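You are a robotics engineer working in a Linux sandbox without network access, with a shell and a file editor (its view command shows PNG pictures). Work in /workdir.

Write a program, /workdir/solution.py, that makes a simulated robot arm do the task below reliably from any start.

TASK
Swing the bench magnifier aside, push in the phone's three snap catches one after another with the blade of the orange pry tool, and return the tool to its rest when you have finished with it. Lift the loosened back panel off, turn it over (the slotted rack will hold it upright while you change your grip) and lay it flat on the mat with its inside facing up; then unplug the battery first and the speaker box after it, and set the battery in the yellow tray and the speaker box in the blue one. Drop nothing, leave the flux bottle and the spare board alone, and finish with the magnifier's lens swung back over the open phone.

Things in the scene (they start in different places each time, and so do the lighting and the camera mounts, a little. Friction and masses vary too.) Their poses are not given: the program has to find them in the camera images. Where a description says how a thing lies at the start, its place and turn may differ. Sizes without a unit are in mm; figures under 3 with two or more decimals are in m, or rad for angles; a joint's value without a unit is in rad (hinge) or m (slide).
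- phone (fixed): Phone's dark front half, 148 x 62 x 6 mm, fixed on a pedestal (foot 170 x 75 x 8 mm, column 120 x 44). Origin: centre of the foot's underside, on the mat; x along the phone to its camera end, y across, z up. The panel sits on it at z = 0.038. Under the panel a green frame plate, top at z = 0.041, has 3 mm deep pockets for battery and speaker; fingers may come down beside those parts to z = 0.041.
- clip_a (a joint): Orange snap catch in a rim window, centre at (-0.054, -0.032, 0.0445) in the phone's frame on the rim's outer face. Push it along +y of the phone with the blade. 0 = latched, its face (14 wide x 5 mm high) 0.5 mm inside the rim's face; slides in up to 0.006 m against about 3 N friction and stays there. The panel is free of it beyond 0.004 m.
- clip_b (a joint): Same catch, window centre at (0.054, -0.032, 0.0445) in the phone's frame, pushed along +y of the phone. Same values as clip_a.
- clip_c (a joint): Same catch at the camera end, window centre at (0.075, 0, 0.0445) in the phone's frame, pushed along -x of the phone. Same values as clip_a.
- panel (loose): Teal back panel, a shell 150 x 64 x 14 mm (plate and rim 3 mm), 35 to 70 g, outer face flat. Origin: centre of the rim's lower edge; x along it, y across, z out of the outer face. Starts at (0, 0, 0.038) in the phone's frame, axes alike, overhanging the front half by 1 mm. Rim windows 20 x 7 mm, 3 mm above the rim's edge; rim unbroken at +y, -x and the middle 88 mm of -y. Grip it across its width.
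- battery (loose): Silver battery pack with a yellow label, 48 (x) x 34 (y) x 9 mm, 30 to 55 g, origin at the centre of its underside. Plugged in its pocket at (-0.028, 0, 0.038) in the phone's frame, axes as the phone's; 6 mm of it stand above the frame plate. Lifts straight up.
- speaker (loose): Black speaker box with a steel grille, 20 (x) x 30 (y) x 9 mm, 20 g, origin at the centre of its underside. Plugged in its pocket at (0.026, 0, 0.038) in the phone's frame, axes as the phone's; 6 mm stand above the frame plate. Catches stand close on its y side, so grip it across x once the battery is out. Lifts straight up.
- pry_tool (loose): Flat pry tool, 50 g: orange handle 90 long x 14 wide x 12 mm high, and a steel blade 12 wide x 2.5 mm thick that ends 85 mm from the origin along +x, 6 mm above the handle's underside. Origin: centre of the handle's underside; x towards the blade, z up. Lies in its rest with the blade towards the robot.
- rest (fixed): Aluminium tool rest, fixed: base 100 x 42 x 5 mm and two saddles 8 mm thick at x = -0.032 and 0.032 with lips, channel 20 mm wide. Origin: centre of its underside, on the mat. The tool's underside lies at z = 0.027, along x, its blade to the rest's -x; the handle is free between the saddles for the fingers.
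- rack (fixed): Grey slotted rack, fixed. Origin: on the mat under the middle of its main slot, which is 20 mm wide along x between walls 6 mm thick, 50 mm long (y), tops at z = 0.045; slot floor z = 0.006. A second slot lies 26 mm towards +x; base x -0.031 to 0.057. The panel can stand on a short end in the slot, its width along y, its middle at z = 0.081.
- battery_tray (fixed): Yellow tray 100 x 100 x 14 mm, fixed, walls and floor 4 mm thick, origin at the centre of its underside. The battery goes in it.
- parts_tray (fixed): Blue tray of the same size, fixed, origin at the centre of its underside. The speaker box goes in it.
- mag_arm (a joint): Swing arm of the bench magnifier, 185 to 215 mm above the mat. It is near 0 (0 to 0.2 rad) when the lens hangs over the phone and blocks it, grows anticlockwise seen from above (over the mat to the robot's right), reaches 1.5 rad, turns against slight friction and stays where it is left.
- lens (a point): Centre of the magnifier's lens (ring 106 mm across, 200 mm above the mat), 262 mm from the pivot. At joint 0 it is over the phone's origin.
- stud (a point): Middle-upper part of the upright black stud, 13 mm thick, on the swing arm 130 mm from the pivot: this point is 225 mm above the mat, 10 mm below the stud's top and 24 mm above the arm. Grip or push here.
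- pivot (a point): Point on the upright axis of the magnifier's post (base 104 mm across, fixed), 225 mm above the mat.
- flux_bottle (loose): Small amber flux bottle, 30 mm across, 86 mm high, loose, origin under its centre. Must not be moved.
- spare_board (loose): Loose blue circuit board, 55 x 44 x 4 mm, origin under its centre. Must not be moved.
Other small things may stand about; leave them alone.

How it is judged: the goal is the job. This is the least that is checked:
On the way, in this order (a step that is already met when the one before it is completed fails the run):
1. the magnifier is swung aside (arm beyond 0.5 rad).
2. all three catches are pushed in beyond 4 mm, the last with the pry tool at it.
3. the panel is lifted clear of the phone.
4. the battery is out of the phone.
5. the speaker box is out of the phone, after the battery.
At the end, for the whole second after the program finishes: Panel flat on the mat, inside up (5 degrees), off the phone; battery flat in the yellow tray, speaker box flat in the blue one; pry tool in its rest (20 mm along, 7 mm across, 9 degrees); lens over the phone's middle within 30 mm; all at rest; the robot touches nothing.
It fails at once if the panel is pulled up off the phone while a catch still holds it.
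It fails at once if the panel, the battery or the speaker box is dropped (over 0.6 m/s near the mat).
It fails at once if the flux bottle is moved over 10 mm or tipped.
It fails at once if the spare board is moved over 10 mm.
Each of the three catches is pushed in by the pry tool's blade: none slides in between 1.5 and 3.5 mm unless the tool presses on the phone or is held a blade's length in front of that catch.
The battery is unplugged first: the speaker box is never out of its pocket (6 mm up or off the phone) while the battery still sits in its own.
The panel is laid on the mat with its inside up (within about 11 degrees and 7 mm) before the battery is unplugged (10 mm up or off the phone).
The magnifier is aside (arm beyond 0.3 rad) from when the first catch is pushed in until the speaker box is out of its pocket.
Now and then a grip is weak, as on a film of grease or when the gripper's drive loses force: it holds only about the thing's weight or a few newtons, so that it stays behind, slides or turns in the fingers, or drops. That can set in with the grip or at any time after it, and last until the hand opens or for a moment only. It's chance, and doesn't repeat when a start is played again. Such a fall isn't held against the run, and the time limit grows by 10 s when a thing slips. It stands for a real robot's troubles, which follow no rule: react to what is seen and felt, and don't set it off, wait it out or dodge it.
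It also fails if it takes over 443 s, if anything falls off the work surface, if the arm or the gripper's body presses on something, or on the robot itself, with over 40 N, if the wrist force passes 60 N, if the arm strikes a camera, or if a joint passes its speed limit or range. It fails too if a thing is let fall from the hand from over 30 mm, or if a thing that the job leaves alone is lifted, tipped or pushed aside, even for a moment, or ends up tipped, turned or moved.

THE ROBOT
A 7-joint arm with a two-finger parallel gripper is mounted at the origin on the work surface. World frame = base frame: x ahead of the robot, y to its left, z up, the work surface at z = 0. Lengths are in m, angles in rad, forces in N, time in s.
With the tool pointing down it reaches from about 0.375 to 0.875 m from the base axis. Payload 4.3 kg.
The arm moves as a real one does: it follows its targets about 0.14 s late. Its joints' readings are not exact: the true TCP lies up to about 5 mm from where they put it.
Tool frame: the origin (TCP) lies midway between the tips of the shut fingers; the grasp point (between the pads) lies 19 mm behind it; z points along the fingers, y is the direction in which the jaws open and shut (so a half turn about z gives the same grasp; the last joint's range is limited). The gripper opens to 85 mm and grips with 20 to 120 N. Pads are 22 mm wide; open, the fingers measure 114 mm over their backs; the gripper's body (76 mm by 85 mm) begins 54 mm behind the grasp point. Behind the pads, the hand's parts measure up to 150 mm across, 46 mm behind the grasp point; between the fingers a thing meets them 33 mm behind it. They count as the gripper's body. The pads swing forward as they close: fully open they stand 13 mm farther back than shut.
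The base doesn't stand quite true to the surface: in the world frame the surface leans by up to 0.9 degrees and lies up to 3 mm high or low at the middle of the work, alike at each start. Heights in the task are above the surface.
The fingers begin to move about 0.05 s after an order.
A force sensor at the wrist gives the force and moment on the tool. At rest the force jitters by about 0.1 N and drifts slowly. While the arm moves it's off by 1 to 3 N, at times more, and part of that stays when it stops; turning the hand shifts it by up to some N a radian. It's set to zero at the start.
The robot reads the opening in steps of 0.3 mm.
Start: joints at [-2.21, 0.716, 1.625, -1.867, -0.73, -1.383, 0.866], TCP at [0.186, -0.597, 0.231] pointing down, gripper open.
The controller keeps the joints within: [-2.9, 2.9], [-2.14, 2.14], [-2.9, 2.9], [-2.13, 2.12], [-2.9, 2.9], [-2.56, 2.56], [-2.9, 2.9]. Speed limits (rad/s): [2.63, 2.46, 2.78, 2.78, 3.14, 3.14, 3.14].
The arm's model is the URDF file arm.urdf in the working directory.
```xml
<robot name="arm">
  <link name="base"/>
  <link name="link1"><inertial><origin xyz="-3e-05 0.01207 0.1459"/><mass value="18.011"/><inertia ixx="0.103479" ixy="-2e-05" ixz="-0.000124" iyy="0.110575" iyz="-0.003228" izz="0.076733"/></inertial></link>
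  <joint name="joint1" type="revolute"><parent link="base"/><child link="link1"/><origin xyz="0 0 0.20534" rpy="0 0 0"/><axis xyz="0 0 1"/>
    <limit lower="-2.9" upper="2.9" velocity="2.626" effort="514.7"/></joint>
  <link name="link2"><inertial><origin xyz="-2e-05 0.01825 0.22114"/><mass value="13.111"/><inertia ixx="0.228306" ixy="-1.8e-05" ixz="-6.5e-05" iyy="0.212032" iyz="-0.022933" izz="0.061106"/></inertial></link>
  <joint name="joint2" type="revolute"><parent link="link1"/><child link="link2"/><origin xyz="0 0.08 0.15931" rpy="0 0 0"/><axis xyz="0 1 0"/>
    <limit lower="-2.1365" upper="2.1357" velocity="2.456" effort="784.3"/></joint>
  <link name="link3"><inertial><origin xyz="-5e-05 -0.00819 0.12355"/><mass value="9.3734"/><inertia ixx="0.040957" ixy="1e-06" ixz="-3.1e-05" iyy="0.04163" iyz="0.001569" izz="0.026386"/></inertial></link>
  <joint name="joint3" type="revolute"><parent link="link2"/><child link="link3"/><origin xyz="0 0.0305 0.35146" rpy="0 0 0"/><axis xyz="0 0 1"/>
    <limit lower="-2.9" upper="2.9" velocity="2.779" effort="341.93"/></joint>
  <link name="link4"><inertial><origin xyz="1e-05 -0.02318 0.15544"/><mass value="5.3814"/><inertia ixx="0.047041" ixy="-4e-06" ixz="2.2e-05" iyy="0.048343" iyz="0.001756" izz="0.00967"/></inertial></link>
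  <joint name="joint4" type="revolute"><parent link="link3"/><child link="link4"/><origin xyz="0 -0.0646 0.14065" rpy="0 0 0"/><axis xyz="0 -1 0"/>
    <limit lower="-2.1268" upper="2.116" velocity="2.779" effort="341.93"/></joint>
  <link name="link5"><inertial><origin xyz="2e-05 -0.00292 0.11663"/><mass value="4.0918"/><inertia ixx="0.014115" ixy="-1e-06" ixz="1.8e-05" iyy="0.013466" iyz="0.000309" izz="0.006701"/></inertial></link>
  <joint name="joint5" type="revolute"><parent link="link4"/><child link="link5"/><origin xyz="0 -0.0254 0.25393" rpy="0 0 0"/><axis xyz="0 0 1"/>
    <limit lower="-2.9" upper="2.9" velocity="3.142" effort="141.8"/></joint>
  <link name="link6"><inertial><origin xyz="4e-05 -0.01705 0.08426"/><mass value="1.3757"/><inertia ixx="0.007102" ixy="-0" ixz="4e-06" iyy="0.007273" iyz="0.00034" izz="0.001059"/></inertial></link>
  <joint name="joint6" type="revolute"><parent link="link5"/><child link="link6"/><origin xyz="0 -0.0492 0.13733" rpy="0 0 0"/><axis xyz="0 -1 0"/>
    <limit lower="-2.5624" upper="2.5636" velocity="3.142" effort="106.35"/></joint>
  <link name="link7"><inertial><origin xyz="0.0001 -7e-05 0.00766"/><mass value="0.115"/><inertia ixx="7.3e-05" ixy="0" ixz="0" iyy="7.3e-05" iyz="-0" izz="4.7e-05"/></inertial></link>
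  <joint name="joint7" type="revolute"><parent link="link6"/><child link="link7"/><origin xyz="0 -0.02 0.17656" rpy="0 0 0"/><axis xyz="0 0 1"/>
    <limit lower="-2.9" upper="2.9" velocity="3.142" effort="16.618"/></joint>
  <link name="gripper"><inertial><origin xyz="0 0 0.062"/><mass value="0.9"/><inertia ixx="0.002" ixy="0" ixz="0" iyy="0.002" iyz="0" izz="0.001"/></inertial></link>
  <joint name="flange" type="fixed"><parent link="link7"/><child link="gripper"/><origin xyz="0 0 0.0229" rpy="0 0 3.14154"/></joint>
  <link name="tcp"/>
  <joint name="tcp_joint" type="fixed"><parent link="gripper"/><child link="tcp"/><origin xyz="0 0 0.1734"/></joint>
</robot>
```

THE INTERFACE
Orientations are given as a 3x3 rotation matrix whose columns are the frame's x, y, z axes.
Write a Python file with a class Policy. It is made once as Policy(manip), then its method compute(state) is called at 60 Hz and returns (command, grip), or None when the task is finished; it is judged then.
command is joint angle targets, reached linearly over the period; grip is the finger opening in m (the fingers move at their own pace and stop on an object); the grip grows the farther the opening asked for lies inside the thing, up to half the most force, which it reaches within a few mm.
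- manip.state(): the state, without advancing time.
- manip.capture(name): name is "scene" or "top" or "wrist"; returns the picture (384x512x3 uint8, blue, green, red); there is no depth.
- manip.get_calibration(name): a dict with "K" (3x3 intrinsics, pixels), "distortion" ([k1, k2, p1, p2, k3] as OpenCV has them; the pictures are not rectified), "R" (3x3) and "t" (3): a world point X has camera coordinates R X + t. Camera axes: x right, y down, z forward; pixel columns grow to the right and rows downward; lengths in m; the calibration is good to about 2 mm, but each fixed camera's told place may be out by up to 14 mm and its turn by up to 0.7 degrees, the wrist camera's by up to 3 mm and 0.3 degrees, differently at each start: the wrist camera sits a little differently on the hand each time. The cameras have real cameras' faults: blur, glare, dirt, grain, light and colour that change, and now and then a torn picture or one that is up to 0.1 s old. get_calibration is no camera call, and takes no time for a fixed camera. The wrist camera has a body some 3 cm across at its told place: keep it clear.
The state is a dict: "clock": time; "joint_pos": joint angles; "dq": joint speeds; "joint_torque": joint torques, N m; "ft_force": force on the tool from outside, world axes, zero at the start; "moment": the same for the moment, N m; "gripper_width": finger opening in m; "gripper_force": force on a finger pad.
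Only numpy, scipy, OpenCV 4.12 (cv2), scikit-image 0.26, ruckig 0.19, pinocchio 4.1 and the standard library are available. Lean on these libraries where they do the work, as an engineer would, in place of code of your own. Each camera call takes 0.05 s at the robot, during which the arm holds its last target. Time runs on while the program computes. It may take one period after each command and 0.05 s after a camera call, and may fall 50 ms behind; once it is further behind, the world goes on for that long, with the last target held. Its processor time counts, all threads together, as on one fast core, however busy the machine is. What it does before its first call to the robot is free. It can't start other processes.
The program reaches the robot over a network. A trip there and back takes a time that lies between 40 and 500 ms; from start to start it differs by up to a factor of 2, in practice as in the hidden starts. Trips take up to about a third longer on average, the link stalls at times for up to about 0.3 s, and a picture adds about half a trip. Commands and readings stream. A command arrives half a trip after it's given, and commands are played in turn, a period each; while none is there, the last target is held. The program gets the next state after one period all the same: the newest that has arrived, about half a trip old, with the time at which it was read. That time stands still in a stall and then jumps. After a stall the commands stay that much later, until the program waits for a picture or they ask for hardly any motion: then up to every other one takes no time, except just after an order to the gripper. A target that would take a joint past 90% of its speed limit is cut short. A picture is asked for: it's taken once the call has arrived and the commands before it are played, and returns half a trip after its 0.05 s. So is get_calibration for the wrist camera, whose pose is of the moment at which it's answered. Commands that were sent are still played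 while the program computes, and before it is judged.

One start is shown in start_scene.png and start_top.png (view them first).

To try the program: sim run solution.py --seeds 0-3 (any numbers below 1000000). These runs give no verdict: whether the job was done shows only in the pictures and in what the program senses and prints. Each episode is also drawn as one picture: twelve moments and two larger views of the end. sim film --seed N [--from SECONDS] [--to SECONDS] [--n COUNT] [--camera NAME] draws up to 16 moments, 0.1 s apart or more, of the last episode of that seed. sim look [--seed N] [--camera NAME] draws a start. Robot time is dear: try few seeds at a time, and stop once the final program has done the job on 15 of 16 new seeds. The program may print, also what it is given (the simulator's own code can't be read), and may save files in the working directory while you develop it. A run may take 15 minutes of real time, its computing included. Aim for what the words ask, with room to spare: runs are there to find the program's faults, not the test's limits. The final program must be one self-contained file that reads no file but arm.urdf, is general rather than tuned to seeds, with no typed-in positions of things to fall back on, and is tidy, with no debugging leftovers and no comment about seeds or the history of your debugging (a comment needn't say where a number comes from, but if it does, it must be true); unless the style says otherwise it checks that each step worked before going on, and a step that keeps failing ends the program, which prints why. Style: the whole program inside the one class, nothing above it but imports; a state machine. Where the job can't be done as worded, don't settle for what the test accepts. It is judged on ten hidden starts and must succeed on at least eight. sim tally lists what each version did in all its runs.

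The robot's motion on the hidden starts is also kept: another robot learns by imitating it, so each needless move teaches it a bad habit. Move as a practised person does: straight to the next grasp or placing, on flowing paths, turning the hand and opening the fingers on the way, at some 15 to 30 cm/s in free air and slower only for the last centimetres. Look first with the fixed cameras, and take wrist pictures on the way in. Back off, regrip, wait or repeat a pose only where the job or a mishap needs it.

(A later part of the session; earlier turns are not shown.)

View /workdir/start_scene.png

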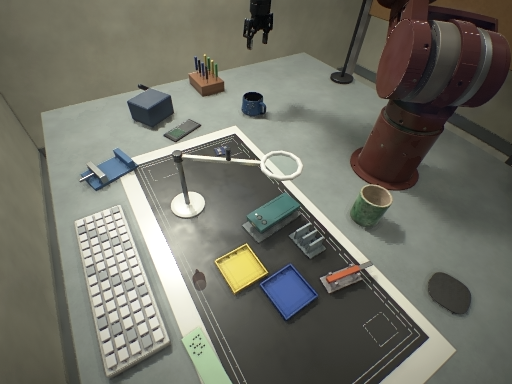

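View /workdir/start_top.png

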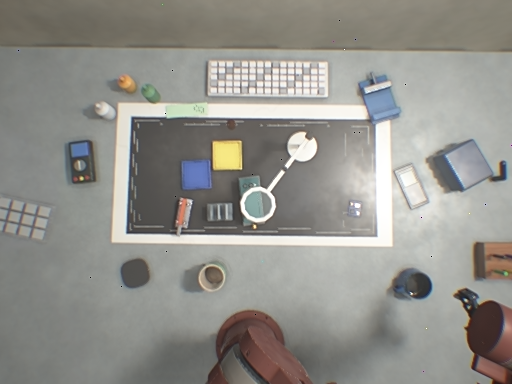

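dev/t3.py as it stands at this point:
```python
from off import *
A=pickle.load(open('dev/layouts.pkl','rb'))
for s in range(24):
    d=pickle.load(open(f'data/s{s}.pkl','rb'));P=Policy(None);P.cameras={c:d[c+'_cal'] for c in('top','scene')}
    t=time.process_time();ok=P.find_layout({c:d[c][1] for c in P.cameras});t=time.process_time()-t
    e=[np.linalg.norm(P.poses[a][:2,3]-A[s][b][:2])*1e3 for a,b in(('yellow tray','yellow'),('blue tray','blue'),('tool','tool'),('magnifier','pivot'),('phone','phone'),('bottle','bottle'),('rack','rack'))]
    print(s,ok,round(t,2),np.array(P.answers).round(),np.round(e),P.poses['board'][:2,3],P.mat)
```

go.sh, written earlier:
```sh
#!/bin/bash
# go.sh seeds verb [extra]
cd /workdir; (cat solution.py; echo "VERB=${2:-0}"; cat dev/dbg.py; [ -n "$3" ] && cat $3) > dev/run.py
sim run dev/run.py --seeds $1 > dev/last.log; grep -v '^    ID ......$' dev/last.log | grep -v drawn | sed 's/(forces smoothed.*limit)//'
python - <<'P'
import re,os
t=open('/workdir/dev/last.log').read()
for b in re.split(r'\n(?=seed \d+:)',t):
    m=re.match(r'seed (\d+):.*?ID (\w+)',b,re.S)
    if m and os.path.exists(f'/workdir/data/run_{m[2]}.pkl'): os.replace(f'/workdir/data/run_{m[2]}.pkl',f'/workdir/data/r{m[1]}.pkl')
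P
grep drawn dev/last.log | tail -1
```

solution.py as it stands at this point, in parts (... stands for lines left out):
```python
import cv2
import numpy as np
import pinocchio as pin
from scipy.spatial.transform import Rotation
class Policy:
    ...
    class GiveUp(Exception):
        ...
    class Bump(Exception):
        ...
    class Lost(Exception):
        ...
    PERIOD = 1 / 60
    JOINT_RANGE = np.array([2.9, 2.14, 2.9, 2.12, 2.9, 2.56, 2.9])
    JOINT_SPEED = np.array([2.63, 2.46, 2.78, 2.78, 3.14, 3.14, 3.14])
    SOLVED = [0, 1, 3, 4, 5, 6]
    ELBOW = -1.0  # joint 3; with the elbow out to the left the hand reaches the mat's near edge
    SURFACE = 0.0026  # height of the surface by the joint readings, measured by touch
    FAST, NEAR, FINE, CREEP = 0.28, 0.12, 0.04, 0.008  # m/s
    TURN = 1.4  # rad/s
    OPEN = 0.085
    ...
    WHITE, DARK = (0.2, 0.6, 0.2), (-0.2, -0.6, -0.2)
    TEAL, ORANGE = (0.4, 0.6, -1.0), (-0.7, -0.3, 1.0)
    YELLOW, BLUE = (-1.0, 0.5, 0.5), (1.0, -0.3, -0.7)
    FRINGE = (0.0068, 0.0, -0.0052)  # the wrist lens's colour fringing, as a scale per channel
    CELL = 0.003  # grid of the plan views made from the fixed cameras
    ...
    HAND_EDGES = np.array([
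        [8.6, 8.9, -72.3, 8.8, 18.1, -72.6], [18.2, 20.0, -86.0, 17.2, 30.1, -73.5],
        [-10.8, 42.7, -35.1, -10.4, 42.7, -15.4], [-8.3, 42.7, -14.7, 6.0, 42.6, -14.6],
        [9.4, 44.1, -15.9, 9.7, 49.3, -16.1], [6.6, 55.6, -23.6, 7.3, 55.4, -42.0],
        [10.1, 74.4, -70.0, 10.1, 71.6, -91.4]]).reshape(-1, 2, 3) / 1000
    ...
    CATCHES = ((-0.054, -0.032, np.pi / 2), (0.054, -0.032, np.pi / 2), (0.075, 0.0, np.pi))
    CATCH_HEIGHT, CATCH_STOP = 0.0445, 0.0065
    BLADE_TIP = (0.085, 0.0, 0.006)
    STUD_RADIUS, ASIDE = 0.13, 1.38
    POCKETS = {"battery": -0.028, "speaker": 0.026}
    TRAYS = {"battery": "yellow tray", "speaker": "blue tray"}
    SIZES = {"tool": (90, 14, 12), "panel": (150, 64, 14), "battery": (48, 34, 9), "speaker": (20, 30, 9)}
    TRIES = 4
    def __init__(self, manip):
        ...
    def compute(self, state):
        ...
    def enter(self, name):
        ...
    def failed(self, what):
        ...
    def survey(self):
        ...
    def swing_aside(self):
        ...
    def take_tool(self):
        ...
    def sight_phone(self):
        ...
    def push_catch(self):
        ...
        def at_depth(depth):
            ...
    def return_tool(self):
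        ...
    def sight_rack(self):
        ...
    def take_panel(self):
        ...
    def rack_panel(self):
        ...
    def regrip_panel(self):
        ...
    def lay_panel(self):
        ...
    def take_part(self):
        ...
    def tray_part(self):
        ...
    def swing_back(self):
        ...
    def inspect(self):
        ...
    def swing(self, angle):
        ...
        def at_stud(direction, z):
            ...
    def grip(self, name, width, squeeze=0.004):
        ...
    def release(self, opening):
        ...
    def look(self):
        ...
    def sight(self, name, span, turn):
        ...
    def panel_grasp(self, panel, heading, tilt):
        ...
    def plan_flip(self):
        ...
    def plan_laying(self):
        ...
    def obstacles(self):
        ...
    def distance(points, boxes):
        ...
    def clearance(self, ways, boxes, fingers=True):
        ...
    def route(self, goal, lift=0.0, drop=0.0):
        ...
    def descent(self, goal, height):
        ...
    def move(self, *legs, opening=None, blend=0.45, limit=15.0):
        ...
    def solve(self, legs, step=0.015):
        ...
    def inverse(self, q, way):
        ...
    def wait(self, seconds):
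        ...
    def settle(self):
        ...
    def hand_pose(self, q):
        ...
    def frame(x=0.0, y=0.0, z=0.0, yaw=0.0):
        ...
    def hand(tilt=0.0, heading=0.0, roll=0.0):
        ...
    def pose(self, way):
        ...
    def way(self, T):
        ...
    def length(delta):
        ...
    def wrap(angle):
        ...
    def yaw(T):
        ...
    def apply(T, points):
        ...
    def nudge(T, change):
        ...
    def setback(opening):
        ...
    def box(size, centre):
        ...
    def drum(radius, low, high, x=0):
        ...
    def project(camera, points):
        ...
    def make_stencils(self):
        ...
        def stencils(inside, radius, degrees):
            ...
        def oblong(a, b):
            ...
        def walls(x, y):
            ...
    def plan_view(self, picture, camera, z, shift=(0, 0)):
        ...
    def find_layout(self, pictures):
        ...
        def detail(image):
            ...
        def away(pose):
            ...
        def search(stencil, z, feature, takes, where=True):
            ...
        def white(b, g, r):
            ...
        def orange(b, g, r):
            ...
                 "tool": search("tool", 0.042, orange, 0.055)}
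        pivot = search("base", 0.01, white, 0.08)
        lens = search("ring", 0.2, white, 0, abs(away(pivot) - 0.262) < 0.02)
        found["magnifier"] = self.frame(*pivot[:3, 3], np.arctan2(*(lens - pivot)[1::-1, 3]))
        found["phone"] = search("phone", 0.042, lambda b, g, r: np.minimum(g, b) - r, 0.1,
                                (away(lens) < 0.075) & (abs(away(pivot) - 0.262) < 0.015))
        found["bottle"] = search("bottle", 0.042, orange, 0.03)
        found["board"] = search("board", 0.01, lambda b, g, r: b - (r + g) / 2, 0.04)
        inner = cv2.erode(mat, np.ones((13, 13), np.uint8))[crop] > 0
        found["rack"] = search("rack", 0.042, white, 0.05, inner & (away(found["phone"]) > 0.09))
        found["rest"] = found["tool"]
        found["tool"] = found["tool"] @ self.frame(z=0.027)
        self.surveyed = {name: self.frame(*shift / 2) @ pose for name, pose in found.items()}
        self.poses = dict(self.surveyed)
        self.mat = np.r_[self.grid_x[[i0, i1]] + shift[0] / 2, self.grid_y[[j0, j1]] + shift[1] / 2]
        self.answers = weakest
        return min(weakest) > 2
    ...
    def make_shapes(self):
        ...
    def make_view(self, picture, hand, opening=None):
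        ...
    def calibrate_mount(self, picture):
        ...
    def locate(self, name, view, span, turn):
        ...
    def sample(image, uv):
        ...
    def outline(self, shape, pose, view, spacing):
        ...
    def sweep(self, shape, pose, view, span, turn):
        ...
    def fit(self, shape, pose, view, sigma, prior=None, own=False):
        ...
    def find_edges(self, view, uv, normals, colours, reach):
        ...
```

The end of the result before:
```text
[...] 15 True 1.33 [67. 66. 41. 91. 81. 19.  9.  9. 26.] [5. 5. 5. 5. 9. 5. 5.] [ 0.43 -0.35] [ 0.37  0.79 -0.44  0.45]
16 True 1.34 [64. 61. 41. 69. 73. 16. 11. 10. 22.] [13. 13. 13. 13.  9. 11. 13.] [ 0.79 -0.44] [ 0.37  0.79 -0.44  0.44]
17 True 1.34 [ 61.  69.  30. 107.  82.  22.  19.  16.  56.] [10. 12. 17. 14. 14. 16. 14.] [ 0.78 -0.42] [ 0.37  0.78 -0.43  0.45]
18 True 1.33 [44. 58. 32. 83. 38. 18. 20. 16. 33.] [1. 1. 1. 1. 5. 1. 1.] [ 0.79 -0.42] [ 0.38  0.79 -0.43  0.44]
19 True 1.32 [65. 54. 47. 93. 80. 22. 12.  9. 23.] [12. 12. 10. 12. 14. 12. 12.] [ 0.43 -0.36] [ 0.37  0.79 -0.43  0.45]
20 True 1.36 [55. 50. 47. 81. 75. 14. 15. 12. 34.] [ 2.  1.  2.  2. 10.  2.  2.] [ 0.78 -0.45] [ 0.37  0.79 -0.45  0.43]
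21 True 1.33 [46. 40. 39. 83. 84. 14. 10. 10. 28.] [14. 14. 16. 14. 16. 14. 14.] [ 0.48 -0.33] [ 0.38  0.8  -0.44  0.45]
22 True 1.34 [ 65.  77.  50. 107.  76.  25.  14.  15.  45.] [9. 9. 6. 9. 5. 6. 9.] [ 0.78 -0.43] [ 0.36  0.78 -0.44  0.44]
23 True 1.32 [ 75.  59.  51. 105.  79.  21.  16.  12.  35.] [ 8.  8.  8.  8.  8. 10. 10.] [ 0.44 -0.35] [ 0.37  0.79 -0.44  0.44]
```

```bash
cd /workdir; python - <<'E'
s=open('solution.py').read()
s=s.replace('''        found["board"] = search("board", 0.01, lambda b, g, r: b - (r + g) / 2, 0.04)
        inner = cv2.erode(mat, np.ones((13, 13), np.uint8))[crop] > 0
        found["rack"] = search("rack", 0.042, white, 0.05, inner & (away(found["phone"]) > 0.09))
''','''        inset = cv2.distanceTransform(mat, cv2.DIST_C, 3)[crop] * self.CELL
        found["board"] = search("board", 0.01, lambda b, g, r: (b - (r + g) / 2) * (inset > 0.02), 0.04, inset > 0.035)
        found["rack"] = search("rack", 0.042, white, 0.05, (inset > 0.02) & (away(found["phone"]) > 0.09))
''')
open('solution.py','w').write(s)
E
cd dev; python t3.py | cut -c1-200 | awk '{print $1,$(NF-7),$(NF-6),$(NF-5)}' | tr '\n' ';'; ./go.sh 3 1
```

```text
0 0.46 -0.4 ];1 [ 0.45 -0.34];2 [ 0.45 -0.35];3 0.43 -0.4 ];4 [ 0.43 -0.34];5 [ 0.47 -0.34];6 [ 0.44 -0.37];7 [ 0.44 -0.35];8 [ 0.44 -0.36];9 [ 0.44 -0.36];10 [ 0.42 -0.36];11 [ 0.47 -0.36];12 [ 0.46 -0.33];13 [ 0.47 -0.37];14 [ 0.44 -0.33];15 [ 0.44 -0.35];16 [ 0.49 -0.39];17 [ 0.43 -0.34];18 [ 0.42 -0.32];19 [ 0.43 -0.36];20 0.48 -0.4 ];21 [ 0.48 -0.33];22 [ 0.49 -0.38];23 [ 0.44 -0.35];seed 3: stopped at 43.18 s: the force at the wrist passed 60 N (43.18 s, 1.0 s of it while the program computed)
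  peaks : {'wrist_N': 64.15, 'joint_speed': 0.56}
  printed:
       fit hand q=0.96 at [ 0.4  0.7 -0.8] d [ 0.4  0.7 -0.8] [ 0.  -0.1 -0. ] [0.3]
       fit hand q=0.96 at [ 0.4  0.7 -0.8] d [-0. -0.  0.] [0. 0. 0.] [0.3]
    0.0 -> swing_aside
       fit magnifier q=0.83 at [ 667.3 -253.5   -0. ] d [ 1.2  0.5 -0. ] [-0.  -0.  -0.5] [-0.3 -0.1 -0.3 -0.2]
       fit phone q=0.70 at [490.1 -59.6  -0. ] d [-0.2 -1.1 -0. ] [-0.   0.  -1.5] [-0.8]
       fit magnifier q=0.70 at [ 6.690e+02 -2.554e+02 -1.000e-01] d [ 0.3 -0.2 -0.1] [-0.  -0.   0.3] [-0.3 -0.6 -0.4 -0.1]
    10.7 -> take_tool
       fit tool q=0.98 at [431.9 240.4  27. ] d [-1.5  0.4 -0. ] [0.  0.  1.2] [-0.4]
    16.9 -> sight_phone
       fit phone q=0.96 at [ 4.917e+02 -6.270e+01 -1.000e-01] d [-0.4  0.9 -0.1] [ 0.  -0.  -1.3] [-0.4]
       fit tool q=0.79 at [489.5  16.  101.9] d [ 2.6 -1.4 -0. ] [-0. -0.  0.] [-0.4]
    19.7 -> push_catch
    24.2 -> push_catch
    28.1 -> push_catch
    32.7 -> return_tool
       fit tool q=0.84 at [433.6 239.7  62.1] d [-1.7 -0.4 -0. ] [-0.  0.  0.] [-0.7]
    37.5 -> sight_rack
       fit rack q=0.90 at [574.4  84.1  -0. ] d [-0.4  0.4 -0. ] [-0.  -0.   0.5] [-0.1 -0.1  0.1 -0.4]
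    39.7 -> take_panel
    42.2 -> rack_panel
1 run
seed 3 drawn, picture: /workdir/pics/film_36_3.png
```

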